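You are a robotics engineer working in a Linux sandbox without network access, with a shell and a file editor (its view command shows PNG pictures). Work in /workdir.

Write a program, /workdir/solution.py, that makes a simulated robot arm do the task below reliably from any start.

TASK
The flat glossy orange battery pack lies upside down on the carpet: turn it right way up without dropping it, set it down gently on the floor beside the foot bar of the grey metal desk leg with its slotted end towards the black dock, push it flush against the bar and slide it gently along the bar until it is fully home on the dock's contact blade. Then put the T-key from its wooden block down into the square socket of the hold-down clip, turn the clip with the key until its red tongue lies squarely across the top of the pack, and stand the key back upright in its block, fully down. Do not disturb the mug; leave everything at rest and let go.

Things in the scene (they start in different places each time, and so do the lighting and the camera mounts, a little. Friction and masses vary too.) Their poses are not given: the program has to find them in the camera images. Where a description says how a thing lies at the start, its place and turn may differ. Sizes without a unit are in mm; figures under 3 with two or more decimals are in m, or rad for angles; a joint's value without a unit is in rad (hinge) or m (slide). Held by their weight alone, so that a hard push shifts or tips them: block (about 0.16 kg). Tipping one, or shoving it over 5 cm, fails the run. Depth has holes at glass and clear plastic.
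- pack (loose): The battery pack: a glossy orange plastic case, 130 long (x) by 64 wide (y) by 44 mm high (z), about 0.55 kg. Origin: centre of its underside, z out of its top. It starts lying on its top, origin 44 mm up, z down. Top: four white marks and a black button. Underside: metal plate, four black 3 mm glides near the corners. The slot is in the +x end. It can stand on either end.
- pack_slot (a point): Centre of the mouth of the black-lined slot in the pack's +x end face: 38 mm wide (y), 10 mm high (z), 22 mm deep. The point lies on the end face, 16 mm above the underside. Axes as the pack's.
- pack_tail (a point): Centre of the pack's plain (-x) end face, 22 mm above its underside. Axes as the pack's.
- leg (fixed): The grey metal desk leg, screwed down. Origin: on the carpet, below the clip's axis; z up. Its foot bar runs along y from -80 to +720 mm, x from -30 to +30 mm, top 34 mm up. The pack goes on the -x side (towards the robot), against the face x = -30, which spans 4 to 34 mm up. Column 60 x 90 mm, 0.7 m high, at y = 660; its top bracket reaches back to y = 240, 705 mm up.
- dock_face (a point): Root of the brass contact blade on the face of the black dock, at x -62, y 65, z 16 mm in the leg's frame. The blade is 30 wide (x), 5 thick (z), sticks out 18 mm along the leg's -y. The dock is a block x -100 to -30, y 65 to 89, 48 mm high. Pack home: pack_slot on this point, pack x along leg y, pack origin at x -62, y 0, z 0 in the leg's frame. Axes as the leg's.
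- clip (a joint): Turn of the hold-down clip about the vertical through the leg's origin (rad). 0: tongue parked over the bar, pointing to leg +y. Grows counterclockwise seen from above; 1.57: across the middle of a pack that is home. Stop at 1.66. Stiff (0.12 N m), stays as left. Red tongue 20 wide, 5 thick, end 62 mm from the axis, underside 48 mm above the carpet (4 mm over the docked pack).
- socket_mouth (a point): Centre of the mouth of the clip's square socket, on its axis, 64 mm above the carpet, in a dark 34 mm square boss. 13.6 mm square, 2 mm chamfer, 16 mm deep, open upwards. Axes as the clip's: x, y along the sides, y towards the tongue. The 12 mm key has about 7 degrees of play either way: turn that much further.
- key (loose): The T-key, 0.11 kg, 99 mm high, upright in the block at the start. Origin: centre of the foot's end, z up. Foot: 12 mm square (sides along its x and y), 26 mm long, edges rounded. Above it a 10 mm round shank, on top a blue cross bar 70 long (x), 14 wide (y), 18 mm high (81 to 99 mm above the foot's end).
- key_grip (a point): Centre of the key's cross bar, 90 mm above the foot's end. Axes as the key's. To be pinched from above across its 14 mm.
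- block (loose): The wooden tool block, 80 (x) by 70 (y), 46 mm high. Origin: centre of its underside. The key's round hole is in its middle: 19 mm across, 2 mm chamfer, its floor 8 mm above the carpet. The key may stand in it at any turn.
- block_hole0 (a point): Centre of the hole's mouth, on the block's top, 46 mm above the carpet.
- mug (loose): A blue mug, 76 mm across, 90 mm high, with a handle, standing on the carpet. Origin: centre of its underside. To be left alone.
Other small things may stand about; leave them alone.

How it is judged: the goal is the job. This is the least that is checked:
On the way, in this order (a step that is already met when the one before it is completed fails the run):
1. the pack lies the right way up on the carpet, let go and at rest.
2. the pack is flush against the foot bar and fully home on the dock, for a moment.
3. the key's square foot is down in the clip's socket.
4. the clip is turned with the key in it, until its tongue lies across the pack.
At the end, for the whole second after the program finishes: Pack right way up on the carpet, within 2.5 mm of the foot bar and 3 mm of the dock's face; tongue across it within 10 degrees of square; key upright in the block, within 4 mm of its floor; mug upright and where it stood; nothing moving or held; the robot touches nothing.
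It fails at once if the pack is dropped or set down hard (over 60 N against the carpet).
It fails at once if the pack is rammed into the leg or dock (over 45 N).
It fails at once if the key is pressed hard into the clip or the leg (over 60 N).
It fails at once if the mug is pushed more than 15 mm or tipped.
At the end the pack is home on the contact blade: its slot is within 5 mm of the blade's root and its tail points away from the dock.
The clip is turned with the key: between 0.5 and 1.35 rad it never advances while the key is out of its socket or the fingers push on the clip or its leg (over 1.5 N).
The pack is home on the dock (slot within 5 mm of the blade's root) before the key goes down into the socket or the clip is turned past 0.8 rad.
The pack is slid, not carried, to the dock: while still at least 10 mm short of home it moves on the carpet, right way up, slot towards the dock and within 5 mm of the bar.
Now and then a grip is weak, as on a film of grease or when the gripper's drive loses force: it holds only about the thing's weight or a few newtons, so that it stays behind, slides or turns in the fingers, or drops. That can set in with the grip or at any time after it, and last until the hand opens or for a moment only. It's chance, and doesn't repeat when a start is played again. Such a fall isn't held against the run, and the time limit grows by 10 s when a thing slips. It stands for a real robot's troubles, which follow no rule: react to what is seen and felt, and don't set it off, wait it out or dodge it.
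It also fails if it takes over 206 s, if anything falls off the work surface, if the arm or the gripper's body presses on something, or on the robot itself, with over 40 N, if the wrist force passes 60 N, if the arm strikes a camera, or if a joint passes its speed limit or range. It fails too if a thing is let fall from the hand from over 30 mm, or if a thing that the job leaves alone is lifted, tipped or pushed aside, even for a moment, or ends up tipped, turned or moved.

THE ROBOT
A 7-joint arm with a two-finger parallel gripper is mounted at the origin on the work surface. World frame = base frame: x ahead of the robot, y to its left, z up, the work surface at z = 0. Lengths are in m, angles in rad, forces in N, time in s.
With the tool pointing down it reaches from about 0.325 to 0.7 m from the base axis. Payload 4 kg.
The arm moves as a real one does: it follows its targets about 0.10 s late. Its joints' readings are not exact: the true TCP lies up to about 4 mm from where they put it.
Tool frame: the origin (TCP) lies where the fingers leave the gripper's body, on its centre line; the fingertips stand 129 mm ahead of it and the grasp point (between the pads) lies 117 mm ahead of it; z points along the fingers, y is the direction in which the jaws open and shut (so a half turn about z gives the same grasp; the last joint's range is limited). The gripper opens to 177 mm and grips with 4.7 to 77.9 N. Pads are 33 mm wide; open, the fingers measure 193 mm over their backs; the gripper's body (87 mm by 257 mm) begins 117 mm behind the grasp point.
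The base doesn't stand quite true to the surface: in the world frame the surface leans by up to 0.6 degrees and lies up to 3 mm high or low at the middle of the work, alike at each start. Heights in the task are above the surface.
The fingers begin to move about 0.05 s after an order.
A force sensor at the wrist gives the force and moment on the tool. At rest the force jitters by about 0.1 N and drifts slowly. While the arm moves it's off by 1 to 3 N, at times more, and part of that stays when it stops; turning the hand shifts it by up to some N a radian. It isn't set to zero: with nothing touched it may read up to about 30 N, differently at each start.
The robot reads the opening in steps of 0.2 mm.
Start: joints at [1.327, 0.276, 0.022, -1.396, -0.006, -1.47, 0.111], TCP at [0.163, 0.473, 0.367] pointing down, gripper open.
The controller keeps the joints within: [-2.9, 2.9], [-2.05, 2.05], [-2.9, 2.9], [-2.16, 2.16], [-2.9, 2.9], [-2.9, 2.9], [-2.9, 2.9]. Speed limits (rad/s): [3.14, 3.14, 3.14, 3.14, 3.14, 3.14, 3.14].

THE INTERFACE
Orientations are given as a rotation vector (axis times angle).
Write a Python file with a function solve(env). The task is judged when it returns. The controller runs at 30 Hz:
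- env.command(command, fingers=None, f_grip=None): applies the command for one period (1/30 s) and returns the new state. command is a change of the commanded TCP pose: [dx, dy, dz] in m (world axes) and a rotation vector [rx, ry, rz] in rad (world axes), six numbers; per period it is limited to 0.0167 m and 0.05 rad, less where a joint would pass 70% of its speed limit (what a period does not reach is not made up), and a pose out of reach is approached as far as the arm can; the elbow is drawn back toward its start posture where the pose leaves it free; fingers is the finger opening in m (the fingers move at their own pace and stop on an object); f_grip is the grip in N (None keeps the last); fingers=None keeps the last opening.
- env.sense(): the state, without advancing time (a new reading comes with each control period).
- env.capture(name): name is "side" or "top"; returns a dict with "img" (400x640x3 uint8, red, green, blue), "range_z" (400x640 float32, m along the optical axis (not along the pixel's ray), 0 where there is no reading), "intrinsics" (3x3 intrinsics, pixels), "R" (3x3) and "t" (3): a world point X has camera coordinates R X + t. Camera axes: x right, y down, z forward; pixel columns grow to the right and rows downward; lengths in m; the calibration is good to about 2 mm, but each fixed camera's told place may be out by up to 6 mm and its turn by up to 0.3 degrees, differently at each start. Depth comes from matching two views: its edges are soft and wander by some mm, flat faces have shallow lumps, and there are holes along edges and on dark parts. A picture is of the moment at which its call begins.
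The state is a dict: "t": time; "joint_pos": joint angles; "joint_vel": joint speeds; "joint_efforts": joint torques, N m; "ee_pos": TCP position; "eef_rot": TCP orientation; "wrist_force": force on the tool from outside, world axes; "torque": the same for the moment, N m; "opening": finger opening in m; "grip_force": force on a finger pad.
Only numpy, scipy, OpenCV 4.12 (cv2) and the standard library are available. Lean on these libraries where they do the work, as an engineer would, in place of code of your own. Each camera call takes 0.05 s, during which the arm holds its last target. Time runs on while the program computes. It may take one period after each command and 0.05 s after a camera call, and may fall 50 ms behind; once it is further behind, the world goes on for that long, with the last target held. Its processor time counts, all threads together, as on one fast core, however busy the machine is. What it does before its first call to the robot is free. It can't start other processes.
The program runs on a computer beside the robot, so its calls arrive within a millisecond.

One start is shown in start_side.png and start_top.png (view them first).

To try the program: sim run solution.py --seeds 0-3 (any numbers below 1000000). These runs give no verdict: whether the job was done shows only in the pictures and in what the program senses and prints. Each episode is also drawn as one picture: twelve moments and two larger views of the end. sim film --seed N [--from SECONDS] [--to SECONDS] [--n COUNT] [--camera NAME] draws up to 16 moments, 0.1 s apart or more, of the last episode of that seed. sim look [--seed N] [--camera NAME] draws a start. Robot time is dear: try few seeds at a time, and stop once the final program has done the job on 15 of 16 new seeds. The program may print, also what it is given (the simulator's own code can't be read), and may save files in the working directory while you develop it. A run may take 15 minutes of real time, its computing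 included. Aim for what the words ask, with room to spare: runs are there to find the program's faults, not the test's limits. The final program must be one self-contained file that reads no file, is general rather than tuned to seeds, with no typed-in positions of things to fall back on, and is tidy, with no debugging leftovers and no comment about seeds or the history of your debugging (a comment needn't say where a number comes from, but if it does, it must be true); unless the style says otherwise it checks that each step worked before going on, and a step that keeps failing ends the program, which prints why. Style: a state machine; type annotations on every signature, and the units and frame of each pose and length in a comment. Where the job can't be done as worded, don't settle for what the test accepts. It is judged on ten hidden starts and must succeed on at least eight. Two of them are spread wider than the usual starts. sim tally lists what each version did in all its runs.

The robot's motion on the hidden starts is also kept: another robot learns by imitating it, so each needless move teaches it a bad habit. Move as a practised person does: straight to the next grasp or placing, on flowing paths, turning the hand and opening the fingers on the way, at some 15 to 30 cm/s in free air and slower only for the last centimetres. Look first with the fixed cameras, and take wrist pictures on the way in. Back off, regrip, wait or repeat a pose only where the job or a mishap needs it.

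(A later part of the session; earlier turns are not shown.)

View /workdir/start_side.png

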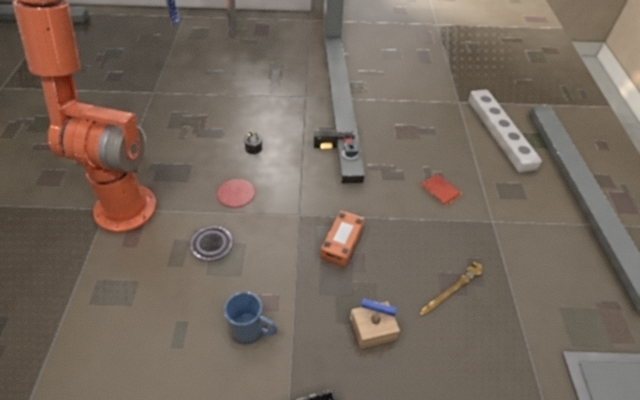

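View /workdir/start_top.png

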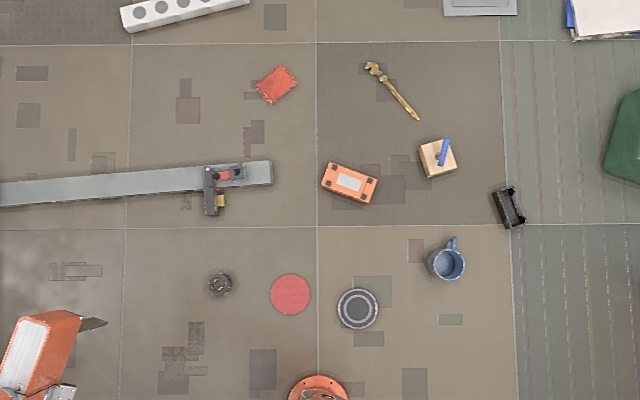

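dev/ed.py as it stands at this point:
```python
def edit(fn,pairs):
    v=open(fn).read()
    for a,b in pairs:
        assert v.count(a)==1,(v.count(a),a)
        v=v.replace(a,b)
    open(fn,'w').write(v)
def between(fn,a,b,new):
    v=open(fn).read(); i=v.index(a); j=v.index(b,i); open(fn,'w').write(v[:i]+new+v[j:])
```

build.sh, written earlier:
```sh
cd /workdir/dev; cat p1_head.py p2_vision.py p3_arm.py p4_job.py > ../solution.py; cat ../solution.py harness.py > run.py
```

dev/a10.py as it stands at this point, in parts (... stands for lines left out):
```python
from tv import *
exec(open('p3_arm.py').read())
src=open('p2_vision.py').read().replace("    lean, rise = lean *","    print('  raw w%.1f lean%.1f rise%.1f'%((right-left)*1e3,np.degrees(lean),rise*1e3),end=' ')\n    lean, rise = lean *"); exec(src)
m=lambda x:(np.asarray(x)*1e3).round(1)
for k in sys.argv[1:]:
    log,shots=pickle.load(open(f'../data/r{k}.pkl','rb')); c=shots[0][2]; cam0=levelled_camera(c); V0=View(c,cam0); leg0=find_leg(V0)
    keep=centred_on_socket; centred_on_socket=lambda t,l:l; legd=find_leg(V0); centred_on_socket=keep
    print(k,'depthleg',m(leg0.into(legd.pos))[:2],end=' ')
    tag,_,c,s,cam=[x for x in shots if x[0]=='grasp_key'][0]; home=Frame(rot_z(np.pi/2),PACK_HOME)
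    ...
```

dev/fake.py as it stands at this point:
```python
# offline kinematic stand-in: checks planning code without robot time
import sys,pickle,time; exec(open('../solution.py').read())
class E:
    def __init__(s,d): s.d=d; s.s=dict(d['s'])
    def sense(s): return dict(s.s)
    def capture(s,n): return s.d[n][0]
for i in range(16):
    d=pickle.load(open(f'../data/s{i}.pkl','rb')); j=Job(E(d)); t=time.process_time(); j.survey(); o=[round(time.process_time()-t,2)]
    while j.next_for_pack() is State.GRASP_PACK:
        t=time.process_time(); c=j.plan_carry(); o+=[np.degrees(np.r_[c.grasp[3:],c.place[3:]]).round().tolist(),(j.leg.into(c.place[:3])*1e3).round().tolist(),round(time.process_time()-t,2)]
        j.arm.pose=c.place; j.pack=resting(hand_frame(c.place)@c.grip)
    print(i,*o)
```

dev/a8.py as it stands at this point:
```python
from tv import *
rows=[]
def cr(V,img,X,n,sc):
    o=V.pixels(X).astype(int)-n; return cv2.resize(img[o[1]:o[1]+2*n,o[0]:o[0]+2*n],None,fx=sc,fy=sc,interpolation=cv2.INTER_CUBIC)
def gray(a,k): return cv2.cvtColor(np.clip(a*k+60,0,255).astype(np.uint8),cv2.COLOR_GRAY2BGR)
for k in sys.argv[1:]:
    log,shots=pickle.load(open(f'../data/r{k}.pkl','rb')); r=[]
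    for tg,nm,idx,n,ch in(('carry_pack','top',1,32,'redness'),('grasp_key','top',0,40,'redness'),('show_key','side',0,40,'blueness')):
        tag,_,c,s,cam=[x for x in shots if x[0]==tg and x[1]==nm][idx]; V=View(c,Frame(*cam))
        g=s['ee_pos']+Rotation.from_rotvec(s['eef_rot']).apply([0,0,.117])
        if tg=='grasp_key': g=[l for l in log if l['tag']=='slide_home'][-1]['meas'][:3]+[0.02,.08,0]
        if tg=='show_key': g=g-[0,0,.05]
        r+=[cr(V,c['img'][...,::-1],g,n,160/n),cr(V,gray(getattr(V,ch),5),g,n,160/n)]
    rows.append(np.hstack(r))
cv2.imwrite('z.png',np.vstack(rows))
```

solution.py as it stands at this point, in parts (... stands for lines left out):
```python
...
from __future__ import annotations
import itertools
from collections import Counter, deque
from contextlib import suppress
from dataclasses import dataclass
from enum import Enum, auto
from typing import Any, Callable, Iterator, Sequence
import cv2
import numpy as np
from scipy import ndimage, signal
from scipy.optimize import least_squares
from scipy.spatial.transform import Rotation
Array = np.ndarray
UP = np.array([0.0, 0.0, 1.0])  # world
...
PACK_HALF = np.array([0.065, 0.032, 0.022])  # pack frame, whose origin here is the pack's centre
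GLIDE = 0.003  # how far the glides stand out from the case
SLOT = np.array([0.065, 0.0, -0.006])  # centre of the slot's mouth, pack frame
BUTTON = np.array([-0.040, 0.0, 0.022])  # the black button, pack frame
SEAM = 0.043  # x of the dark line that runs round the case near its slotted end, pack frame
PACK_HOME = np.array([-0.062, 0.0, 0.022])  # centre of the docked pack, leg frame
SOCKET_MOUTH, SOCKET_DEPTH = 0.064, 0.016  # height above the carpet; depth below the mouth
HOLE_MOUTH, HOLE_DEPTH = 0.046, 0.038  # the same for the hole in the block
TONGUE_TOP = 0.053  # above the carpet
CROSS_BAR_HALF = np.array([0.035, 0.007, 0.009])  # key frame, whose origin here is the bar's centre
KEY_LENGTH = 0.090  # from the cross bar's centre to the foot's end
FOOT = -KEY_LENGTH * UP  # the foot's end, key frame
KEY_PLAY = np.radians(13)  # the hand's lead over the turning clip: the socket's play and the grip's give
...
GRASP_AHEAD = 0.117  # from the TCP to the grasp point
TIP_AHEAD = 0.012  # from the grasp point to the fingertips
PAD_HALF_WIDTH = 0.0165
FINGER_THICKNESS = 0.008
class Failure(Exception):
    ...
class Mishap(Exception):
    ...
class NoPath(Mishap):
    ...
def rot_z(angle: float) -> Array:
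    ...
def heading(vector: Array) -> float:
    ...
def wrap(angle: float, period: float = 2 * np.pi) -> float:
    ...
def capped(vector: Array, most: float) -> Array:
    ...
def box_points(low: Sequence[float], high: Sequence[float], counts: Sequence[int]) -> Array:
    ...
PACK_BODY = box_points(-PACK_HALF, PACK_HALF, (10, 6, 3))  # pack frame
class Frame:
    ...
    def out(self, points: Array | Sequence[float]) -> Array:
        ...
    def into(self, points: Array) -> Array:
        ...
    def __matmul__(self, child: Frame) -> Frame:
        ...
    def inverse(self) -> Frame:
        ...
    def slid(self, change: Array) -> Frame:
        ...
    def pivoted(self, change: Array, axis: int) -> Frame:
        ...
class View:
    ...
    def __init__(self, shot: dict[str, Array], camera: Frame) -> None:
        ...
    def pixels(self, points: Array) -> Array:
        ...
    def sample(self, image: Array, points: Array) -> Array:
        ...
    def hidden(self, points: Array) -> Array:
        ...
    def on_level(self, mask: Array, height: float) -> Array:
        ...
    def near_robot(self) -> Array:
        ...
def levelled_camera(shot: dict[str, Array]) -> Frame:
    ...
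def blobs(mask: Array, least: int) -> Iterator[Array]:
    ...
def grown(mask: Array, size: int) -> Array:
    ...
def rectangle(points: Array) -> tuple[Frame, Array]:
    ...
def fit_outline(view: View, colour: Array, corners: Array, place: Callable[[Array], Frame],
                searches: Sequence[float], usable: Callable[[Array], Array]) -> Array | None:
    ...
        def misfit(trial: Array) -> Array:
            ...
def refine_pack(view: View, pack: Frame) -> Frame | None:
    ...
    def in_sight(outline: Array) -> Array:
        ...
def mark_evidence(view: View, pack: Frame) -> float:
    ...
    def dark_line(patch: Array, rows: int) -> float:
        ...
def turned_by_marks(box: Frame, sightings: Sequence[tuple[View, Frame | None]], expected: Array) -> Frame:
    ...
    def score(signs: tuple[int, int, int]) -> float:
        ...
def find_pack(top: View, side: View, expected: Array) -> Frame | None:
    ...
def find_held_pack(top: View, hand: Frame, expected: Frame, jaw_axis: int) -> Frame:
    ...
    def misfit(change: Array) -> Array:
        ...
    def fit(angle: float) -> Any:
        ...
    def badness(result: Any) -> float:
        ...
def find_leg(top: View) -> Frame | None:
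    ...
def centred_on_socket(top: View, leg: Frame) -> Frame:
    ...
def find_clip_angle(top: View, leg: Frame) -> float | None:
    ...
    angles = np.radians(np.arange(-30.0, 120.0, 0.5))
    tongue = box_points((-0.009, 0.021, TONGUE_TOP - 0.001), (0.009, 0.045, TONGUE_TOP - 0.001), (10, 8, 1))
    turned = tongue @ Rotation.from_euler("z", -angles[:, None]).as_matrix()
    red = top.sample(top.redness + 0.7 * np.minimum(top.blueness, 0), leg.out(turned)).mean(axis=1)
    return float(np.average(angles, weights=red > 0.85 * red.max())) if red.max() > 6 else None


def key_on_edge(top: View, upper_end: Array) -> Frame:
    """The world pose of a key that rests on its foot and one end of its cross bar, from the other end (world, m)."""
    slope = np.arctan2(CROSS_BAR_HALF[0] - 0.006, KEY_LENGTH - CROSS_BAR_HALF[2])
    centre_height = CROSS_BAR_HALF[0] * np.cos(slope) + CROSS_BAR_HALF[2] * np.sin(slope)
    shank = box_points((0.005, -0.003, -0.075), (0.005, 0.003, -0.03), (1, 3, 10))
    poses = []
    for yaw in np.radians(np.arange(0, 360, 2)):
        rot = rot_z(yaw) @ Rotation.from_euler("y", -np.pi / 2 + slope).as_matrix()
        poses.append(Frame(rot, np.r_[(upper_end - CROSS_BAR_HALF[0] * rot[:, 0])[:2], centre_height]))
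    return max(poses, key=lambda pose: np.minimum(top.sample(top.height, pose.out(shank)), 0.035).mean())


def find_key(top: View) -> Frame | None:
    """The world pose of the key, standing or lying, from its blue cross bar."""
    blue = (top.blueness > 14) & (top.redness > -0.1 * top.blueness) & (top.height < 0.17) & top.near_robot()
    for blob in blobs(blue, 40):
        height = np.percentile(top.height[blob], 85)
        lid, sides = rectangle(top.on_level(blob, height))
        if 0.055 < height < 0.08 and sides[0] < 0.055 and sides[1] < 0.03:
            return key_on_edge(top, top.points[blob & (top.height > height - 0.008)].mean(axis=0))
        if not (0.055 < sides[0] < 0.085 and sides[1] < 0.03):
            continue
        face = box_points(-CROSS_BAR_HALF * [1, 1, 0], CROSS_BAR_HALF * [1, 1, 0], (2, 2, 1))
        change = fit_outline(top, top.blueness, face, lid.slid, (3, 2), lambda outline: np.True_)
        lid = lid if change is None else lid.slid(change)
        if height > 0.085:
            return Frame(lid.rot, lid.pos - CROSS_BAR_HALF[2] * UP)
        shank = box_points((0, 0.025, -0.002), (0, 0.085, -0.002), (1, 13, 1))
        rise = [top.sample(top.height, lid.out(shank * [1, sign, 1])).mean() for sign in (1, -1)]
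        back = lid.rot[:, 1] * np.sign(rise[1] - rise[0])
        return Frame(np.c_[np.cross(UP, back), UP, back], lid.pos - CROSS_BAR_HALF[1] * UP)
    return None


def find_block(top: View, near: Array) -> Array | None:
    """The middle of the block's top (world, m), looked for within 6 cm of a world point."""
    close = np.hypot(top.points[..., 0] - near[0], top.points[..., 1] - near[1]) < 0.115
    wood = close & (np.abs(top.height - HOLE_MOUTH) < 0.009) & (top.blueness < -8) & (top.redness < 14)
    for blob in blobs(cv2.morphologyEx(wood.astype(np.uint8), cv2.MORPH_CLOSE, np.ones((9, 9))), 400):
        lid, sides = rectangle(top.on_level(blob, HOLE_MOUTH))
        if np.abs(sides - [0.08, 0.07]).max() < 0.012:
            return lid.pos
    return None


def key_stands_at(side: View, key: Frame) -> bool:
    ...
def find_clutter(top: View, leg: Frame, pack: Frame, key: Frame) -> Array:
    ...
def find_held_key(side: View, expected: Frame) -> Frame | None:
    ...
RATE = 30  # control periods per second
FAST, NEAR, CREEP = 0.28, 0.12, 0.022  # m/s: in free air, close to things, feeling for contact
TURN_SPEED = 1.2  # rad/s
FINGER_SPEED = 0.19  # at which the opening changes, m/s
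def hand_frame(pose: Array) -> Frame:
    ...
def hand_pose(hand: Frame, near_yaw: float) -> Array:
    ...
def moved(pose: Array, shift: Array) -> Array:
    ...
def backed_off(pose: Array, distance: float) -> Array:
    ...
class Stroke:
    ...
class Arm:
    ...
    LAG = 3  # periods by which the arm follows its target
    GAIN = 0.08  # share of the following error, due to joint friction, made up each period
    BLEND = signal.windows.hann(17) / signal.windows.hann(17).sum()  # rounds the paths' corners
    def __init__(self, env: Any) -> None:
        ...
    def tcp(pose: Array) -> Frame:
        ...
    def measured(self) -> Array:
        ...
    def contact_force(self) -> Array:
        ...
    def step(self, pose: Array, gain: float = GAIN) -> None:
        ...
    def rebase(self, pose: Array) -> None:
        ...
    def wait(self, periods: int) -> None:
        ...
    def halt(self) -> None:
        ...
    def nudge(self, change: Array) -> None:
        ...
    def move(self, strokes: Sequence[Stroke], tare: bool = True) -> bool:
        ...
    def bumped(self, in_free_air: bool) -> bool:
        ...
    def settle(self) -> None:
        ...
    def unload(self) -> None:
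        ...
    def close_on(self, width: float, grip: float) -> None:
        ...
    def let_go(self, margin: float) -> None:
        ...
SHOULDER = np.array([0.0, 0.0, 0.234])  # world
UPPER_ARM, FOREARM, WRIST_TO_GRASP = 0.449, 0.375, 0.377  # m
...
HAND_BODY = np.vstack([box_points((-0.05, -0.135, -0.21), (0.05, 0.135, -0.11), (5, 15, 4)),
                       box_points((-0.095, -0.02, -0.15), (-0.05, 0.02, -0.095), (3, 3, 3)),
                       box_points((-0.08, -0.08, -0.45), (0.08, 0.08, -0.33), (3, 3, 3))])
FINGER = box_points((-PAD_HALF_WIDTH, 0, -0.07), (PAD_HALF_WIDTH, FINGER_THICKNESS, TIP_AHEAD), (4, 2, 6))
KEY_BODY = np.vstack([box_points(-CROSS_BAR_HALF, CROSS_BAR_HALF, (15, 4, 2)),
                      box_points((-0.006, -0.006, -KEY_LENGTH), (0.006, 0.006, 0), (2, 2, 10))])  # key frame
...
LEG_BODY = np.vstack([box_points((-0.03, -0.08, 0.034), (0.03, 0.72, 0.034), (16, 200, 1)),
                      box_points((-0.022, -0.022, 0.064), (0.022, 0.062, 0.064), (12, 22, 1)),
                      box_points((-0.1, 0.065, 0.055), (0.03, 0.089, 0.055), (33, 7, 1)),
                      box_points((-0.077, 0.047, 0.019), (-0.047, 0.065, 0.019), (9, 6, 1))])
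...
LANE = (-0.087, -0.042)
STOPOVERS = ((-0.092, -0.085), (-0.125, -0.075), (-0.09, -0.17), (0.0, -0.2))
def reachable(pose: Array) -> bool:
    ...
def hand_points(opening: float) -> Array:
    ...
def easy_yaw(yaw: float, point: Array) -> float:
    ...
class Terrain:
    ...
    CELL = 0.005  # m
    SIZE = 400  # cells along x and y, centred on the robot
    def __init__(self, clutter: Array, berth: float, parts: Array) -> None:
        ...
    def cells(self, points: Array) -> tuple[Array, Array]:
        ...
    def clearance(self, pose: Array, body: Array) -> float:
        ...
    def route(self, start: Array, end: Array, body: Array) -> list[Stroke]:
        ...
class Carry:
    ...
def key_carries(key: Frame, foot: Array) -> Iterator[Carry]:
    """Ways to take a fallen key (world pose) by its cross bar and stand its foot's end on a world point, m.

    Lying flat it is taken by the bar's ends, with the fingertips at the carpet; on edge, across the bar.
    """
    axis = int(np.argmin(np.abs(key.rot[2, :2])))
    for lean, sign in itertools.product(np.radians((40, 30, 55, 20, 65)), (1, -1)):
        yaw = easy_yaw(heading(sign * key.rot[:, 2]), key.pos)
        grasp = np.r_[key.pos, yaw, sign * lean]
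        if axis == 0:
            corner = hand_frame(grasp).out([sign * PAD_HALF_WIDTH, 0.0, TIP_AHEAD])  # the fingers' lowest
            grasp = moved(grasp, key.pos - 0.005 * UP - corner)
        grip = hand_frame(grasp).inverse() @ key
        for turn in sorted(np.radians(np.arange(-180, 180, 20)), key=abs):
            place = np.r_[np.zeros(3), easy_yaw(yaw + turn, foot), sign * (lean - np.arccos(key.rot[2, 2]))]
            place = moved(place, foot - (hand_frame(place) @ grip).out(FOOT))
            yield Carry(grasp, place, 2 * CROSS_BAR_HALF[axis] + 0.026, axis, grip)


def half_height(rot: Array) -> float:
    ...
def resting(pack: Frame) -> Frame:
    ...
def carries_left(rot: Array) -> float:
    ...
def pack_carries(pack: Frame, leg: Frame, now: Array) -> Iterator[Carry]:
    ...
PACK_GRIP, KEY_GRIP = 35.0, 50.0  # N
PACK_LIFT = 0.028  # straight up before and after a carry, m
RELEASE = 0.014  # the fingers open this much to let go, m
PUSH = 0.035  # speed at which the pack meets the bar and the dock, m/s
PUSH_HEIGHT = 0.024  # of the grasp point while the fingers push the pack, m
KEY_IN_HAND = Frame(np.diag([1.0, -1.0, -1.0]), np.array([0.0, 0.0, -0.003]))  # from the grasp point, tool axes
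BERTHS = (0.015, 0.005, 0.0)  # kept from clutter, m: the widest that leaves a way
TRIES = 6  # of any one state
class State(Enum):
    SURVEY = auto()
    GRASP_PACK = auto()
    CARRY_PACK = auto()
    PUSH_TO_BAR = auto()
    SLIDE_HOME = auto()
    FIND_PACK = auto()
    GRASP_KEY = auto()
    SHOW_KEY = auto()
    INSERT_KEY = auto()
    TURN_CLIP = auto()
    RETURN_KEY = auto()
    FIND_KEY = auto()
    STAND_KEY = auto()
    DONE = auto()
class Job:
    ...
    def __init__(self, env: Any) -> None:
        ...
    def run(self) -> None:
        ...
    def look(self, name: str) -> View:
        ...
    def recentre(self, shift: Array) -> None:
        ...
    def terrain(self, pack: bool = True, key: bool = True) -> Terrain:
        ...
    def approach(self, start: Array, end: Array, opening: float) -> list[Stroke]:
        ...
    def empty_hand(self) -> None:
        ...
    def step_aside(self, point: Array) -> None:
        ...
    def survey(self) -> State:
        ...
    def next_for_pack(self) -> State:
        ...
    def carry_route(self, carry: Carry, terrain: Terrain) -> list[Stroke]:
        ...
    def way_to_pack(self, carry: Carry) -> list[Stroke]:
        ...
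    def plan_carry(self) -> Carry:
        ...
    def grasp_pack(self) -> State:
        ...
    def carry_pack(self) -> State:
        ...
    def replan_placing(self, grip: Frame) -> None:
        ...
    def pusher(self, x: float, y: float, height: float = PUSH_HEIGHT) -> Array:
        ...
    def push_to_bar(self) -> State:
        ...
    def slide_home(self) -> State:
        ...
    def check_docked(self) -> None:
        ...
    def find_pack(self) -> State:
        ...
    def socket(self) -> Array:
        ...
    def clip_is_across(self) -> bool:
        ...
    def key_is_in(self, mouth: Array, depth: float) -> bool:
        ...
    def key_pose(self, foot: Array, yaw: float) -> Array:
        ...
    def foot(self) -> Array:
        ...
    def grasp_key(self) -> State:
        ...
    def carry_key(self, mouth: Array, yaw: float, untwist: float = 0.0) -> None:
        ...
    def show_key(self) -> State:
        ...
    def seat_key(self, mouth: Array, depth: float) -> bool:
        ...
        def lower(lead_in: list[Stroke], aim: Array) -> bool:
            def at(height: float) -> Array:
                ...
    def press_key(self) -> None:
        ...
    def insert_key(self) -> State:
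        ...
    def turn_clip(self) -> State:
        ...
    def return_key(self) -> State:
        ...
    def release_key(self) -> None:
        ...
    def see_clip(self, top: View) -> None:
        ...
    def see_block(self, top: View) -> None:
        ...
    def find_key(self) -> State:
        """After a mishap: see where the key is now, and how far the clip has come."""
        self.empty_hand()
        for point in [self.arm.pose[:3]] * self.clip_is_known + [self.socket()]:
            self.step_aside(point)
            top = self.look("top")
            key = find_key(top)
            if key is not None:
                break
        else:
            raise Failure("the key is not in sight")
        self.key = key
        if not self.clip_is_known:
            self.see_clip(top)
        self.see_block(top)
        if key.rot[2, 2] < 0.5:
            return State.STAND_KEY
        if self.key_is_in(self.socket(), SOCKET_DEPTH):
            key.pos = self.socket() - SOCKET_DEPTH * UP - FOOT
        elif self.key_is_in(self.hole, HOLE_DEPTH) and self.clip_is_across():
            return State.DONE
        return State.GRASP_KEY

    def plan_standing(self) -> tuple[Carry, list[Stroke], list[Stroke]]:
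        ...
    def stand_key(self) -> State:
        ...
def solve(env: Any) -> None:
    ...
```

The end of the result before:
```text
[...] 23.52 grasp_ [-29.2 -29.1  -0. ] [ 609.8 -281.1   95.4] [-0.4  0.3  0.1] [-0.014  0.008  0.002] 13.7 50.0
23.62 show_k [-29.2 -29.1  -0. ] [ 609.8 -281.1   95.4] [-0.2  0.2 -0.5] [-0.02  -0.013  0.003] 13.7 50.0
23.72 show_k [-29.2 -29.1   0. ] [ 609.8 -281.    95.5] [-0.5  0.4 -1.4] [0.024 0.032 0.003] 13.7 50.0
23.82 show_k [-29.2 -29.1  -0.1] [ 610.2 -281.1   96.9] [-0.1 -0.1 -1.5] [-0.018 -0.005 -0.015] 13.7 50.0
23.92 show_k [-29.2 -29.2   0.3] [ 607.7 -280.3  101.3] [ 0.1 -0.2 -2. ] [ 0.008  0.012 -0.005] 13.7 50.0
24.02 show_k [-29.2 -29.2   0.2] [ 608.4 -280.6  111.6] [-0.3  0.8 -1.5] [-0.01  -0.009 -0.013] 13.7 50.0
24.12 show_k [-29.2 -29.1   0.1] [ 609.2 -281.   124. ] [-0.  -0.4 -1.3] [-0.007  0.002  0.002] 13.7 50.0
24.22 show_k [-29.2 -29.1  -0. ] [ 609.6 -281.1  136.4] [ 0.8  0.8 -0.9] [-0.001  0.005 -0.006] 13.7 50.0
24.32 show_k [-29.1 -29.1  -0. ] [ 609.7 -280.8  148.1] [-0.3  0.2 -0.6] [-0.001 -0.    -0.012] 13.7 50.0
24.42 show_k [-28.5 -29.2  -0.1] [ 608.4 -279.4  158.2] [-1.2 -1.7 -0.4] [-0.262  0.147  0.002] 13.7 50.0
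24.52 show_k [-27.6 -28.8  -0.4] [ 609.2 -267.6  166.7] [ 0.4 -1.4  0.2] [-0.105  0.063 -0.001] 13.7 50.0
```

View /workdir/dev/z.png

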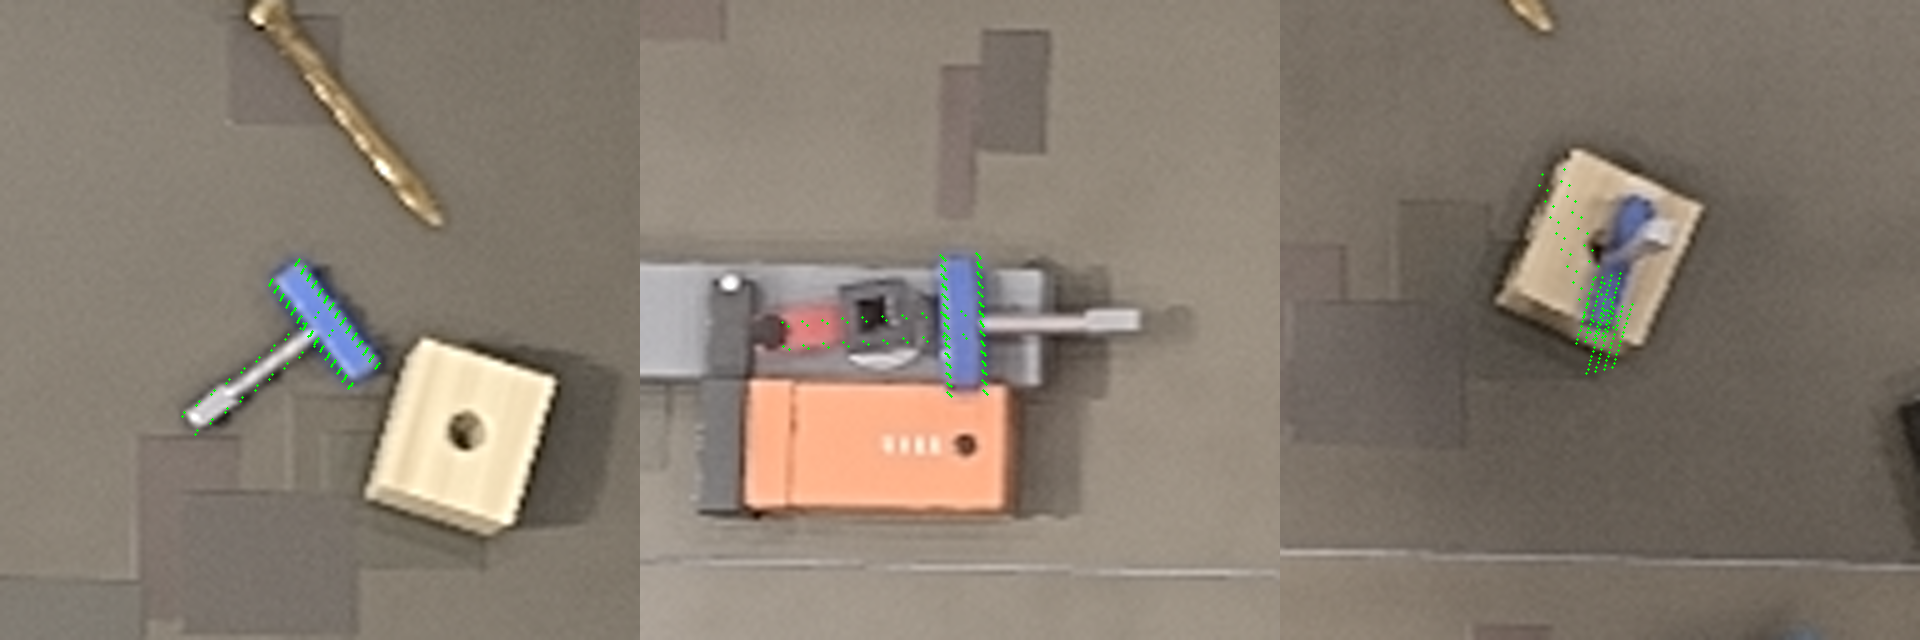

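```bash
cd /workdir/dev; python3 - <<'E'
from ed import *
between('p2_vision.py','        if height > 0.085:','def find_block','''        if height > 0.085:
            return Frame(lid.rot, lid.pos - CROSS_BAR_HALF[2] * UP)
        return key_lying_flat(top, Frame(lid.rot, lid.pos - CROSS_BAR_HALF[1] * UP))
    return None


''')
edit('p2_vision.py',[("def key_on_edge(",'''def key_lying_flat(top: View, bar: Frame) -> Frame:
    """The world pose of a key whose level cross bar lies along x of the given world frame.

    The shank shows as a bright, raised line on one side; it slopes down if the bar lies on something.
    """
    relief = top.red - 3 * np.abs(top.redness) + 3000 * top.height
    lines = box_points((-0.015, -0.006, -0.075), (0.015, -0.006, -0.025), (3, 1, 11)) * [1, -1, 1]
    poses = []
    for back in (bar.rot[:, 1], -bar.rot[:, 1]):
        under_foot = top.sample(top.height, bar.pos - 0.075 * back + np.outer([-0.018, 0.018], bar.rot[:, 0])).min()
        sine = np.clip((bar.pos[2] - under_foot - 0.007) / 0.085, -0.7, 0.7) * (bar.pos[2] > 0.018)
        shank = back * np.sqrt(1 - sine**2) + sine * UP
        across = np.cross(UP, back)
        poses.append(Frame(np.c_[across, np.cross(shank, across), shank], bar.pos))

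    def ridge(pose: Frame) -> float:
        left, middle, right = top.sample(relief, pose.out(lines)).reshape(3, 11)
        return float(np.median(middle - np.maximum(left, right)))

    return max(poses, key=ridge)


def key_on_edge('''),
("box_points((-0.015, -0.006, -0.075), (0.015, -0.006, -0.025), (3, 1, 11)) * [1, -1, 1]","box_points((-0.015, 0.003, -0.075), (0.015, 0.003, -0.025), (3, 1, 11))")])
edit('p3_arm.py',[("""    for lean, sign in itertools.product(np.radians((40, 30, 55, 20, 65)), (1, -1)):""","""    for room, lean, sign in itertools.product((0.026, 0.014), np.radians((40, 30, 55, 20, 65, 10)), (1, -1)):"""),("CROSS_BAR_HALF[axis] + 0.026","CROSS_BAR_HALF[axis] + room"),
("axis = int(np.argmin(np.abs(key.rot[2, :2])))","axis = int(abs(key.rot[2, 0]) > 0.5)")])
edit('p4_job.py',[("key.rot[2, 2] < 0.5","key.rot[2, 2] < 0.9")])
E
sh build.sh; python3 - <<'E'
import pickle; exec(open('../solution.py').read())
for k,i in(('507095',-1),('257304',-2),('292570',None)):
    log,shots=pickle.load(open(f'../data/r{k}.pkl','rb')); s=shots[i] if i else [x for x in shots if x[0]=='find_key'][0]; print(find_key(View(s[2],Frame(*s[4]))).rot[:,2])
E
mk(){ (cat run.py; echo "_CASE=$2"; cat hook.py) > t$1.py; }
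mk C "('show_key',1,2.2,.5,.003)"; cd ..; sim run dev/tC.py --seeds 24; cat solution.py | sed -n '/^# -* job/,$p'
```

```text
[ 0.61189789 -0.79093677  0.        ]
[-0.07854749  0.86295652  0.4991356 ]
[-0.06671121  0.99777233  0.        ]
seed 24: ran (80.91 s, 0.34 s of it while the program computed)
  peaks (forces smoothed over 0.04 s; joint_speed as a share of its limit): {'wrist_N': 18.64, 'joint_speed': 0.6}
  printed:
    SHOW_KEY: the grip was lost
    STAND_KEY: the fingers closed to 68 mm, not 70 mm
    id 257304 | survey@0.0 clip=8.2 rc[2.8,-7.3] | grasp_pack@0.2 plan[92,35,90,-55][-92.0,-93.0] | carry_pack@4.5 held[0.0,3.2,-3.7],0.0d rc[3.1,-3.8] | grasp_pack@7.9 plan[90,55,90,-35][-87.0,-42.0] | carry_pack@10.7 held[-0.0,-0.0,1.6],0.0d rc[0.8,0.1] | push_to_bar@14.6 rc[0.7,0.0] | slide_home@17.2 rc[0.0,-0.2] | grasp_key@20.3 pack[-0.3,-1.2],0.3d | show_key@23.9 | find_key@26.7 | stand_key@29.6 | find_key@33.5 | stand_key@37.1 press(z38.1 F[0.7,2.6,7.6] d[5.9,24.6,-11.6]) seat[7.4,30.1,-19.5] F[0.4,2.6,6.7] | find_key@48.8 | stand_key@52.0 seat[0.1,0.5,-39.0] F[0.3,0.4,7.8] | find_key@60.6 | grasp_key@63.8 | show_key@66.9 pack[-0.8,-2.3],0.2d key[-4.8,-0.0,0.0],0.0d | insert_key@70.0 seat[-0.9,-0.2,-15.0] F[-3.2,-1.3,8.7] | turn_clip@71.5 free13.6 tzmin-0.24 Fmax16 | return_key@73.4 clip=89.7 seat[-0.0,-0.3,-38.8] F[0.0,1.3,8.6] | DONE
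seed 24 drawn, picture: /workdir/pics/film_102_24.png
1 run
# --------------------------------------------------------------------------------------- job

PACK_GRIP, KEY_GRIP = 35.0, 50.0  # N
PACK_LIFT = 0.028  # straight up before and after a carry, m
RELEASE = 0.014  # the fingers open this much to let go, m
PUSH = 0.035  # speed at which the pack meets the bar and the dock, m/s
PUSH_HEIGHT = 0.024  # of the grasp point while the fingers push the pack, m
KEY_IN_HAND = Frame(np.diag([1.0, -1.0, -1.0]), np.array([0.0, 0.0, -0.003]))  # from the grasp point, tool axes
BERTHS = (0.015, 0.005, 0.0)  # kept from clutter, m: the widest that leaves a way
TRIES = 6  # of any one state


class State(Enum):
    SURVEY = auto()
    GRASP_PACK = auto()
    CARRY_PACK = auto()
    PUSH_TO_BAR = auto()
    SLIDE_HOME = auto()
    FIND_PACK = auto()
    GRASP_KEY = auto()
    SHOW_KEY = auto()
    INSERT_KEY = auto()
    TURN_CLIP = auto()
    RETURN_KEY = auto()
    FIND_KEY = auto()
    STAND_KEY = auto()
    DONE = auto()


class Job:
    """The state machine. Each state is a method that does a step, checks it and names the next."""

    # What is known of the scene: world poses and points, m.
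    leg: Frame
    pack: Frame
    key: Frame  # where it last stood or lay
    hole: Array  # mouth of the hole in the block
    clutter: Array  # points on everything else
    clip_angle: float  # rad
    carry: Carry  # of the pack, under way
    key_yaw: float  # of the hand as it drew the key from the block, rad
    rim_force: Array  # on the key where it last met a hole's rim, N, world
    key_grip: Frame  # the key's pose in the hand

    def __init__(self, env: Any) -> None:
        self.env = env
        self.arm = Arm(env)
        self.cameras: dict[str, Frame] = {}  # world poses
        self.berth = BERTHS[0]
        self.docked = False
        self.clip_is_known = True  # no longer so from when it is turned until it is seen again
        self.hole_is_rough = True  # until the key has been seen in the hand that drew it out

    def run(self) -> None:
        """Go from state to state until the job is done; after a mishap, look afresh."""
        state = State.SURVEY
        visits: Counter[State] = Counter()
        while state is not State.DONE:
            visits[state] += 1
            if visits[state] > TRIES + 2 * (state in (State.GRASP_PACK, State.CARRY_PACK)):
                raise Failure(f"{state.name} keeps failing")
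            try:
                state = getattr(self, state.name.lower())()
            except Mishap as mishap:
                print(f"{state.name}: {mishap}")
                if state is not State.SURVEY:
                    state = State.FIND_KEY if self.docked else State.FIND_PACK

    # ---- looking and getting about

    def look(self, name: str) -> View:
        """A picture from a fixed camera."""
        shot = self.env.capture(name)
        if name not in self.cameras:
            self.cameras[name] = levelled_camera(shot)
        self.arm.state = self.env.sense()
        self.arm.rebase(self.arm.pose)
        return View(shot, self.cameras[name])

    def recentre(self, shift: Array) -> None:
        """Shift the cameras, and all that they have placed, by a world vector (m) to agree with the arm."""
        shift = shift * [1, 1, 0]
        for frame in (self.leg, self.pack, self.key, *self.cameras.values()):
            frame.pos = frame.pos + shift
        self.hole = self.hole + shift
        self.clutter = self.clutter + shift

    def terrain(self, pack: bool = True, key: bool = True) -> Terrain:
        """The obstacles, with or without the pack and the key."""
        loose = [self.pack.out(PACK_BODY)] * pack + [self.key.out(KEY_BODY)] * key
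        return Terrain(self.clutter, self.berth, np.vstack([self.leg.out(LEG_BODY), *loose]))

    def approach(self, start: Array, end: Array, opening: float) -> list[Stroke]:
        """Strokes that draw the empty hand out of one hand pose and take it, at an opening (m), to another."""
        terrain = self.terrain()
        now = self.arm.state["opening"]
        body = np.vstack([hand_points(each) for each in np.linspace(now, opening, 5)])
        exits = (backed_off(start, distance) for distance in np.arange(0.0, 0.15, 0.01))
        clear = next((pose for pose in exits if terrain.clearance(pose, body) > 0.02), start)
        route = terrain.route(clear, end, hand_points(opening))
        for stroke in route:  # the fingers must be ready on arrival
            stroke.fingers, stroke.seconds = opening, (abs(opening - now) / FINGER_SPEED + 0.1) / len(route)
        return [Stroke(clear, 0.18), *route]

    def empty_hand(self) -> None:
        """After a mishap: come to rest, stop pressing, and put down whatever is still held."""
        arm = self.arm
        arm.held_width = None
        arm.unload()
        arm.wait(12)
        if arm.fingers == 0.0 and arm.state["opening"] > 0.004:
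            arm.move([Stroke(moved(arm.pose, (0.005 - arm.pose[2]) * UP), 0.03, feel=4.0)])
            arm.let_go(RELEASE)

    def step_aside(self, point: Array) -> None:
        """Take the empty hand out of both cameras' view of a world point, m."""
        bearing = min(heading(point) + 0.7, 1.1)
        drawn = backed_off(self.arm.pose, 0.05 * (self.arm.pose[2] < 0.19))
        raised = np.r_[drawn[:2], 0.2, drawn[3], drawn[4] / 3]
        lookout = np.r_[rot_z(bearing) @ [0.46, 0.0, 0.2], np.clip(drawn[3], bearing - 1.5, bearing + 1.5), 0.0]
        self.arm.move([Stroke(drawn, NEAR), Stroke(raised, FAST), Stroke(lookout, FAST)])

    def survey(self) -> State:
        """Find everything before the arm moves."""
        top, side = self.look("top"), self.look("side")
        leg, key = find_leg(top), find_key(top)
        if leg is None or key is None:
            raise Mishap("the desk leg is not in sight" if leg is None else "the key is not in sight")
        pack = find_pack(top, side, leg.rot @ np.array([[0, -1, 0], [-1, 0, 0], [0, 0, -1]]))
        clip_angle = find_clip_angle(top, leg)
        if pack is None or clip_angle is None:
            raise Mishap("the pack is not in sight" if pack is None else "the clip's tongue is not in sight")
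        key.pos[2] = HOLE_MOUTH - HOLE_DEPTH + KEY_LENGTH
        self.leg, self.pack, self.key, self.clip_angle = leg, pack, key, clip_angle
        self.hole = np.r_[key.pos[:2], HOLE_MOUTH]
        self.clutter = find_clutter(top, leg, pack, key)
        from_side = refine_pack(side, pack)
        if from_side is not None:  # the two cameras' errors are independent: take their mean
            apart = from_side.pos - pack.pos
            self.cameras["side"].pos = self.cameras["side"].pos - apart
            self.recentre(apart / 2)
        return self.next_for_pack()

    # ---- the pack

    def next_for_pack(self) -> State:
        """Push the pack if it lies the right way up beside the bar, and carry it on if not."""
        local = self.leg.inverse() @ self.pack
        facing = local.rot[2, 2] > 0.9 and local.rot[1, 0] > np.cos(0.25)
        beside = -0.125 < local.pos[0] < -0.05 and -0.068 < local.pos[1] < 0.01
        return State.PUSH_TO_BAR if facing and beside else State.GRASP_PACK

    def carry_route(self, carry: Carry, terrain: Terrain) -> list[Stroke]:
        """Strokes from the grasp to above the place, high enough there for the pack to have turned."""
        body = np.vstack([hand_points(2 * PACK_HALF[carry.jaw_axis]), carry.grip.out(PACK_BODY)])
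        centre = hand_frame(carry.place).out(carry.grip.pos)
        lifted = moved(carry.grasp, PACK_LIFT * UP)
        above = moved(carry.place, max(0.085 - centre[2], PACK_LIFT) * UP)
        return [Stroke(lifted, NEAR), *terrain.route(lifted, above, body)]

    def way_to_pack(self, carry: Carry) -> list[Stroke]:
        """Strokes that bring the open fingers astride the pack."""
        apart = carry.grasp - self.arm.pose
        astride = self.arm.state["opening"] > 2 * PACK_HALF[carry.jaw_axis] and np.linalg.norm(apart[:3]) < 0.04
        if astride and abs(apart[3]) < 0.1:
            return [Stroke(carry.grasp, NEAR, fingers=carry.opening)]
        return [*self.approach(self.arm.pose, backed_off(carry.grasp, 0.085), carry.opening), Stroke(carry.grasp, NEAR)]

    def plan_carry(self) -> Carry:
        """The best carry of the pack that is within reach and clear of everything."""
        for self.berth in BERTHS:
            terrain = self.terrain(pack=False)
            for carry in pack_carries(self.pack, self.leg, self.arm.pose):
                letting_go = hand_points(2 * PACK_HALF[carry.jaw_axis] + RELEASE)
                if (terrain.clearance(carry.grasp, hand_points(carry.opening)) > 0.004
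                        and terrain.clearance(carry.place, letting_go) > 0.004
                        and terrain.clearance(carry.place, carry.grip.out(PACK_BODY)) > -0.001
                        and all(map(reachable, (carry.grasp, backed_off(carry.grasp, 0.085), carry.place)))):
                    with suppress(NoPath):
                        self.carry_route(carry, terrain)
                        self.way_to_pack(carry)
                        return carry
        raise Failure("the pack lies where the hand cannot take hold of it")

    def grasp_pack(self) -> State:
        """Take the pack across its sides, with the hand leaning so that it can turn it."""
        self.carry = carry = self.plan_carry()
        self.arm.move(self.way_to_pack(carry))
        self.arm.settle()
        self.arm.close_on(2 * PACK_HALF[carry.jaw_axis], PACK_GRIP)
        carry.grip.pos = hand_frame(self.arm.measured()).into(self.pack.pos) * [1, 0, 1]
        return State.CARRY_PACK

    def carry_pack(self) -> State:
        """Lift and turn the pack, lower it until the carpet is felt, and let go."""
        carry = self.carry
        try:
            self.arm.move(self.carry_route(carry, self.terrain(pack=False)))
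        finally:  # if it falls, it most likely lands as it was last held
            self.pack = hand_frame(self.arm.measured()) @ carry.grip
        top = self.look("top")
        hand = hand_frame(self.arm.measured())
        expected = hand @ carry.grip
        seen = find_held_pack(top, hand, expected, carry.jaw_axis)
        slip = expected.inverse() @ seen
        slipped = Rotation.from_matrix(slip.rot).magnitude() > 0.01 or np.linalg.norm(slip.pos) > 0.022
        if slipped:
            print("CARRY_PACK: the pack has shifted in the fingers")
            self.replan_placing(hand.inverse() @ seen)
        else:
            sag = (expected.pos[2] - seen.pos[2]) * UP
            carry.place, carry.grip.pos = moved(carry.place, sag), hand.into(expected.pos - sag)
        if not self.arm.move([Stroke(moved(carry.place, 0.010 * UP), NEAR, feel=8.0),
                              Stroke(moved(carry.place, -0.02 * UP), CREEP, feel=8.0)]):
            raise Mishap("the carpet was not felt under the pack")
        placed = resting(hand_frame(self.arm.measured()) @ carry.grip)
        self.arm.let_go(RELEASE)
        self.pack = placed
        view = self.look("top" if abs(carry.place[4]) > 0.3 else "side")  # the one that the hand leaves free
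        seen = refine_pack(view, placed)
        if seen is None:
            raise Mishap("the pack is not where it was put")
        self.pack = turned_by_marks(seen, [(view, seen)], 2 * placed.rot)
        error, jaws = placed.pos - seen.pos, hand.rot[:, 1]
        self.recentre(jaws * (error @ jaws) if slipped or np.linalg.norm(error) > 0.015 else error)
        return self.next_for_pack()

    def replan_placing(self, grip: Frame) -> None:
        """Choose a level way to set down a pack that now has this pose in the hand."""
        carry, terrain = self.carry, self.terrain(pack=False)
        planned = hand_frame(carry.place) @ carry.grip
        places = []
        for quarter in range(4):
            rot = planned.pivoted(np.array([0.0, 0.0, quarter * np.pi / 2]), carry.jaw_axis).rot
            pack = Frame(rot, np.r_[planned.pos[:2], half_height(rot)])
            place = hand_pose(pack @ grip.inverse(), carry.place[3])
            if abs(place[4]) < 1.15 and reachable(place):
                blocked = terrain.clearance(place, hand_points(2 * PACK_HALF[carry.jaw_axis])) < 0.002
                places.append((10 * blocked + carries_left(self.leg.rot.T @ rot), quarter, place))
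        carry.grip = grip
        if places:
            carry.place = min(places)[2]
        above = np.r_[carry.place[:2], max(self.arm.pose[2], carry.place[2] + PACK_LIFT), carry.place[3:]]
        self.arm.move([Stroke(above, NEAR)])

    def pusher(self, x: float, y: float, height: float = PUSH_HEIGHT) -> Array:
        """The upright hand pose, jaws square to the bar, at a point of the leg frame, m."""
        yaw = heading(self.leg.rot[:, 1])
        return np.r_[self.leg.out([x, y, height]), yaw + np.pi * np.round((self.arm.pose[3] - yaw) / np.pi), 0.0]

    def push_to_bar(self) -> State:
        """Push the pack's outer side with the back of the shut fingers until the bar is felt."""
        local = self.leg.inverse() @ self.pack
        start = local.out(PACK_BODY)[:, 0].min() - FINGER_THICKNESS - 0.015
        flush = PACK_HOME[0] - PACK_HALF[1] - FINGER_THICKNESS
        y = local.pos[1]
        strokes = [*self.approach(self.arm.pose, self.pusher(start, y, 0.075), 0.0),
                   Stroke(self.pusher(start, y), NEAR),
                   Stroke(self.pusher(flush - 0.005, y), 0.06, feel=11.0),
                   Stroke(self.pusher(flush + 0.025, y), PUSH, feel=10.0)]
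        if not self.arm.move(strokes):
            raise Mishap("the bar was not felt behind the pack")
        error = self.leg.into(self.arm.measured()[:3])[0] + self.arm.state["opening"] / 2 - flush
        if error < -0.012:
            raise Mishap("the pack stopped short of the bar")
        self.recentre(error * self.leg.rot[:, 0])
        self.pack = self.leg @ Frame(rot_z(np.pi / 2), np.array([PACK_HOME[0], y, PACK_HOME[2]]))
        return State.SLIDE_HOME

    def slide_home(self) -> State:
        """Go round to the pack's tail and slide it along the bar, on both fingers' edges, to the dock."""
        x, y, _ = self.leg.into(self.arm.pose[:3])
        home = -PACK_HALF[0] - PAD_HALF_WIDTH
        behind = y + home - 0.018
        middle = PACK_HOME[0] - 0.002
        strokes = [Stroke(self.pusher(x - 0.014, y - 0.01), NEAR), Stroke(self.pusher(x - 0.014, behind), 0.18),
                   Stroke(self.pusher(middle, behind), NEAR, fingers=0.026),
                   Stroke(self.pusher(middle, min(y + home, home - 0.02) + 0.005), 0.06, feel=13.0),
                   Stroke(self.pusher(middle + 0.003, home + 0.035), PUSH, feel=13.0)]
        if not self.arm.move(strokes):
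            raise Mishap("the dock was not felt ahead of the pack")
        error = self.leg.into(self.arm.measured()[:3])[1] - home
        if error < -0.011:
            raise Mishap("the pack stopped short of the dock")
        self.recentre(error * self.leg.rot[:, 1])
        self.pack = self.leg @ Frame(rot_z(np.pi / 2), PACK_HOME)
        return State.GRASP_KEY

    def check_docked(self) -> None:
        """See that the pack lies at the dock and against the bar."""
        seen = refine_pack(self.look("top"), self.pack)
        if seen is None:
            raise Mishap("the pack is not at the dock")
        gap = PACK_HOME - self.leg.into(seen.pos)
        if gap[0] > 0.004 or gap[1] > 0.005:
            raise Mishap("the pack is not fully home")
        self.docked = True

    def find_pack(self) -> State:
        """After a mishap: see how the pack lies now, moving the hand only if it is in the way."""
        self.empty_hand()
        pack = find_pack(self.look("top"), self.look("side"), self.pack.rot)
        for point in (self.arm.pose[:3], self.socket()):
            if pack is None:
                self.step_aside(point)
                pack = find_pack(self.look("top"), self.look("side"), self.pack.rot)
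        if pack is None:
            raise Failure("the pack is not in sight, or does not rest on one of its faces")
        self.pack = pack
        return self.next_for_pack()

    # ---- the key

    def socket(self) -> Array:
        """The mouth of the clip's socket, world, m."""
        return self.leg.out(SOCKET_MOUTH * UP)

    def clip_is_across(self) -> bool:
        """Whether the tongue, as last seen, lies squarely across the pack."""
        return self.clip_angle > np.radians(83.5)

    def key_is_in(self, mouth: Array, depth: float) -> bool:
        """Whether the key, as last seen, stands on the floor of a hole with this mouth (world, m) and depth (m)."""
        apart = self.key.out(FOOT) - (mouth - depth * UP)
        return bool(np.linalg.norm(apart[:2]) < 0.012 and abs(apart[2]) < 0.007)

    def key_pose(self, foot: Array, yaw: float) -> Array:
        """The hand pose, at a yaw (rad), that holds the key upright with its foot's end at a world point."""
        shank = self.key_grip.rot[:, 2]
        pose = np.r_[np.zeros(3), yaw, np.arctan2(-shank[0], -shank[2])]
        return moved(pose, foot - (hand_frame(pose) @ self.key_grip).out(FOOT))

    def foot(self) -> Array:
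        """The end of the held key's foot, world, m."""
        return (hand_frame(self.arm.measured()) @ self.key_grip).out(FOOT)

    def grasp_key(self) -> State:
        """Pinch the upright key's cross bar from above."""
        square = heading(self.leg.rot[:, 0]) + self.clip_angle
        yaw = square + wrap(heading(self.key.rot[:, 0]) - square, np.pi)
        grasp = np.r_[self.key.pos + KEY_IN_HAND.pos, yaw, 0.0]
        start = self.arm.pose if self.docked else moved(self.arm.pose, -0.012 * self.leg.rot[:, 1])
        self.arm.move([Stroke(start, 0.08), *self.approach(start, moved(grasp, 0.045 * UP), 0.042),
                       Stroke(moved(grasp, 0.008 * UP), NEAR), Stroke(grasp, 0.05)])
        if not self.docked:
            self.check_docked()
        self.arm.settle()
        self.arm.close_on(2 * CROSS_BAR_HALF[1], KEY_GRIP)
        hand = hand_frame(self.arm.measured())
        self.key_grip = Frame(KEY_IN_HAND.rot, hand.into(self.key.pos) * UP)
        self.key = hand @ self.key_grip
        if self.key_is_in(self.socket(), SOCKET_DEPTH):
            return State.RETURN_KEY if self.clip_is_across() else State.TURN_CLIP
        if self.key_is_in(self.hole, HOLE_DEPTH):
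            self.hole, self.hole_is_rough, self.key_yaw = np.r_[self.key.pos[:2], HOLE_MOUTH], True, yaw
        return State.SHOW_KEY

    def carry_key(self, mouth: Array, yaw: float, untwist: float = 0.0) -> None:
        """Lift the held key clear and bring it upright above a world point (m), at a hand yaw (rad)."""
        terrain = self.terrain(key=False)
        body = np.vstack([hand_points(self.arm.state["opening"]), self.key_grip.out(KEY_BODY)])
        eased = self.arm.pose - [0.0, 0.0, -0.002, untwist, 0.0]
        lifted = moved(eased, max(0.0, 0.028 - terrain.clearance(eased, body)) * UP)
        above = self.key_pose(mouth + 0.03 * UP, yaw)
        self.arm.move([Stroke(eased, NEAR, guided=True), Stroke(lifted, NEAR, guided=True),
                       *terrain.route(lifted, above, body), Stroke(self.key_pose(mouth + 0.016 * UP, yaw), NEAR)])

    def show_key(self) -> State:
        """Hold the key over the socket and see how it sits between the pads, beside the docked pack."""
        self.carry_key(self.socket(), heading(self.leg.rot[:, 0]) + wrap(self.clip_angle, np.pi / 2))
        side = self.look("side")
        pack = refine_pack(side, self.pack)
        hand = hand_frame(self.arm.measured())
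        hand.pos += 0.0 if pack is None else pack.pos - self.pack.pos  # as this camera would place it
        key = find_held_key(side, hand @ self.key_grip)
        if key is not None:
            self.key_grip = hand.inverse() @ key
            if self.hole_is_rough:
                self.hole, self.hole_is_rough = self.hole + self.key.rot[:, 0] * self.key_grip.pos[0], False
        if self.clip_is_across():
            self.see_block(self.look("top"))
            return State.RETURN_KEY
        return State.INSERT_KEY

    def seat_key(self, mouth: Array, depth: float) -> bool:
        """Lower the held key into a hole, given its mouth (world, m) and depth (m); True once it is down.

        If it lands on the rim, try around that spot, first where the rim pushed it.
        """
        def lower(lead_in: list[Stroke], aim: Array) -> bool:
            def at(height: float) -> Array:
                return self.key_pose(aim + height * UP, self.arm.pose[3])

            strokes = [Stroke(at(-0.004), CREEP, feel=4.0), Stroke(at(0.008 - depth), 0.06, feel=5.0, guided=True),
                       Stroke(at(-0.012 - depth), CREEP, feel=5.0, guided=True)]
            if not self.arm.move([*(lead_in or [Stroke(at(0.008), 0.05, feel=4.0)]), *strokes], tare=not lead_in):
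                self.arm.let_go(RELEASE)
                raise Mishap("the key has come to rest, but slid up between the fingers")
            return self.foot()[2] < mouth[2] - depth + 0.005 and self.arm.contact_force()[2] > 3.5

        if lower([], mouth):
            return True
        pushed = heading(self.arm.contact_force())
        rings = [(radius, bearing) for radius, count in ((0.0035, 6), (0.007, 10))
                 for bearing in sorted(np.linspace(-np.pi, np.pi, count, endpoint=False), key=abs)]
        for radius, bearing in rings:
            self.press_key()
            if self.foot()[2] < mouth[2] - 0.45 * depth:
                return True
            aim = mouth + radius * rot_z(pushed + bearing)[:, 0]
            raised = moved(self.arm.pose, 0.006 * UP)
            over = np.r_[self.key_pose(aim, raised[3])[:2], raised[2:]]
            if lower([Stroke(raised, 0.05), Stroke(over, 0.03)], aim):
                return True
        return False

    def press_key(self) -> None:
        """Press the key down lightly, giving way sideways so that a chamfer can lead it in."""
        heights: deque[float] = deque(maxlen=12)
        for _ in range(4 * RATE):
            force = self.arm.contact_force()
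            sideways = force * [1, 1, 0] - capped(force * [1, 1, 0], 0.6)
            self.arm.nudge(np.r_[0.00012 * sideways - 0.00005 * (10.0 - force[2]) * UP, 0.0, 0.0])
            heights.append(self.arm.pose[2])
            if force[2] > 7.0 and len(heights) == heights.maxlen and np.ptp(heights) < 0.0003:
                return

    def insert_key(self) -> State:
        """Put the key's foot down into the socket."""
        if self.seat_key(self.socket(), SOCKET_DEPTH):
            return State.TURN_CLIP
        print("INSERT_KEY: the key finds no way into the socket")
        return State.RETURN_KEY

    def turn_clip(self) -> State:
        """Turn the key about its own axis, by its play further than the clip has to go."""
        start = self.arm.pose[3]
        square = start + wrap(heading(self.leg.rot[:, 0]) + self.clip_angle - start, np.pi / 2)
        end = square + np.pi / 2 - self.clip_angle + KEY_PLAY
        foot = self.foot() + 0.001 * UP
        self.clip_is_known = False
        self.arm.move([Stroke(self.key_pose(foot, yaw), NEAR, guided=True) for yaw in np.linspace(start, end, 8)])
        return State.RETURN_KEY

    def return_key(self) -> State:
        """Draw the key out and stand it in its block; start afresh from there if the clip is not across."""
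        self.carry_key(self.hole, self.key_yaw, untwist=0.0 if self.clip_is_known else 0.6 * KEY_PLAY)
        if not self.clip_is_known:
            self.see_clip(self.look("top"))
        if not self.seat_key(self.hole, HOLE_DEPTH):
            print("RETURN_KEY: the key finds no way into the block")
            return State.SHOW_KEY
        self.release_key()
        if not self.clip_is_across():
            print("RETURN_KEY: the clip is not across yet")
            return State.GRASP_KEY
        self.arm.move([Stroke(moved(self.arm.pose, 0.11 * UP), 0.2)])
        if not key_stands_at(self.look("side"), self.key):
            raise Mishap("the key is not standing in the block")
        return State.DONE

    def release_key(self) -> None:
        """Let go of the key that stands on the floor of the block's hole."""
        self.key = Frame(rot_z(self.arm.pose[3]), np.r_[self.foot()[:2], HOLE_MOUTH - HOLE_DEPTH + KEY_LENGTH])
        self.arm.let_go(RELEASE)

    def see_clip(self, top: View) -> None:
        """Measure the clip's turn."""
        angle = find_clip_angle(top, self.leg)
        if angle is None:
            raise Mishap("the clip's tongue is not in sight")
        self.clip_angle, self.clip_is_known = angle, True

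    def see_block(self, top: View) -> None:
        """Follow the block if it has been knocked aside."""
        block = find_block(top, self.hole)
        if block is not None and np.linalg.norm(block - self.hole) > 0.006:
            self.hole = block

    def find_key(self) -> State:
        """After a mishap: see where the key is now, and how far the clip has come."""
        self.empty_hand()
        for point in [self.arm.pose[:3]] * self.clip_is_known + [self.socket()]:
            self.step_aside(point)
            top = self.look("top")
            key = find_key(top)
            if key is not None:
                break
        else:
            raise Failure("the key is not in sight")
        self.key = key
        if not self.clip_is_known:
            self.see_clip(top)
        self.see_block(top)
        if key.rot[2, 2] < 0.9:
            return State.STAND_KEY
        if self.key_is_in(self.socket(), SOCKET_DEPTH):
            key.pos = self.socket() - SOCKET_DEPTH * UP - FOOT
        elif self.key_is_in(self.hole, HOLE_DEPTH) and self.clip_is_across():
            return State.DONE
        return State.GRASP_KEY

    def plan_standing(self) -> tuple[Carry, list[Stroke], list[Stroke]]:
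        """A clear way to stand the fallen key up: the carry, and the strokes before and after the grasp."""
        for self.berth in BERTHS:
            terrain = self.terrain(key=False)
            for carry in key_carries(self.key, self.hole + 0.02 * UP):
                holding = hand_points(2 * CROSS_BAR_HALF[carry.jaw_axis])
                above, seated = moved(carry.grasp, 0.06 * UP), moved(carry.place, -0.06 * UP)
                if (terrain.clearance(carry.grasp, hand_points(carry.opening)) > -0.002 and reachable(carry.grasp)
                        and terrain.clearance(seated, holding) > 0.005 and reachable(seated)):
                    with suppress(NoPath):
                        there = self.approach(self.arm.pose, above, carry.opening)
                        onward = terrain.route(above, carry.place, np.vstack([holding, carry.grip.out(KEY_BODY)]))
                        return carry, there, [Stroke(above, NEAR), *onward]
        raise Failure("the key lies where the hand cannot take hold of it")

    def stand_key(self) -> State:
        """Pick the fallen key up, turn it upright and stand it in the block."""
        carry, there, onward = self.plan_standing()
        flat = carry.jaw_axis == 0  # then the fingers feel for the carpet
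        if self.arm.move([*there, Stroke(moved(carry.grasp, 0.012 * UP), NEAR),
                          Stroke(moved(carry.grasp, -0.007 * flat * UP), CREEP, feel=4.0)]):
            self.arm.move([Stroke(moved(self.arm.pose, 0.001 * UP), CREEP)])
        self.arm.close_on(2 * CROSS_BAR_HALF[carry.jaw_axis], KEY_GRIP)
        self.key_grip = carry.grip
        self.arm.move(onward)
        if not self.seat_key(self.hole, HOLE_DEPTH):
            raise Mishap("the key finds no way into the block")
        self.release_key()
        return State.FIND_KEY


def solve(env: Any) -> None:
    """Do the job, or print why it had to be given up."""
    try:
        Job(env).run()
    except Failure as failure:
        print(f"Given up: {failure}")
```

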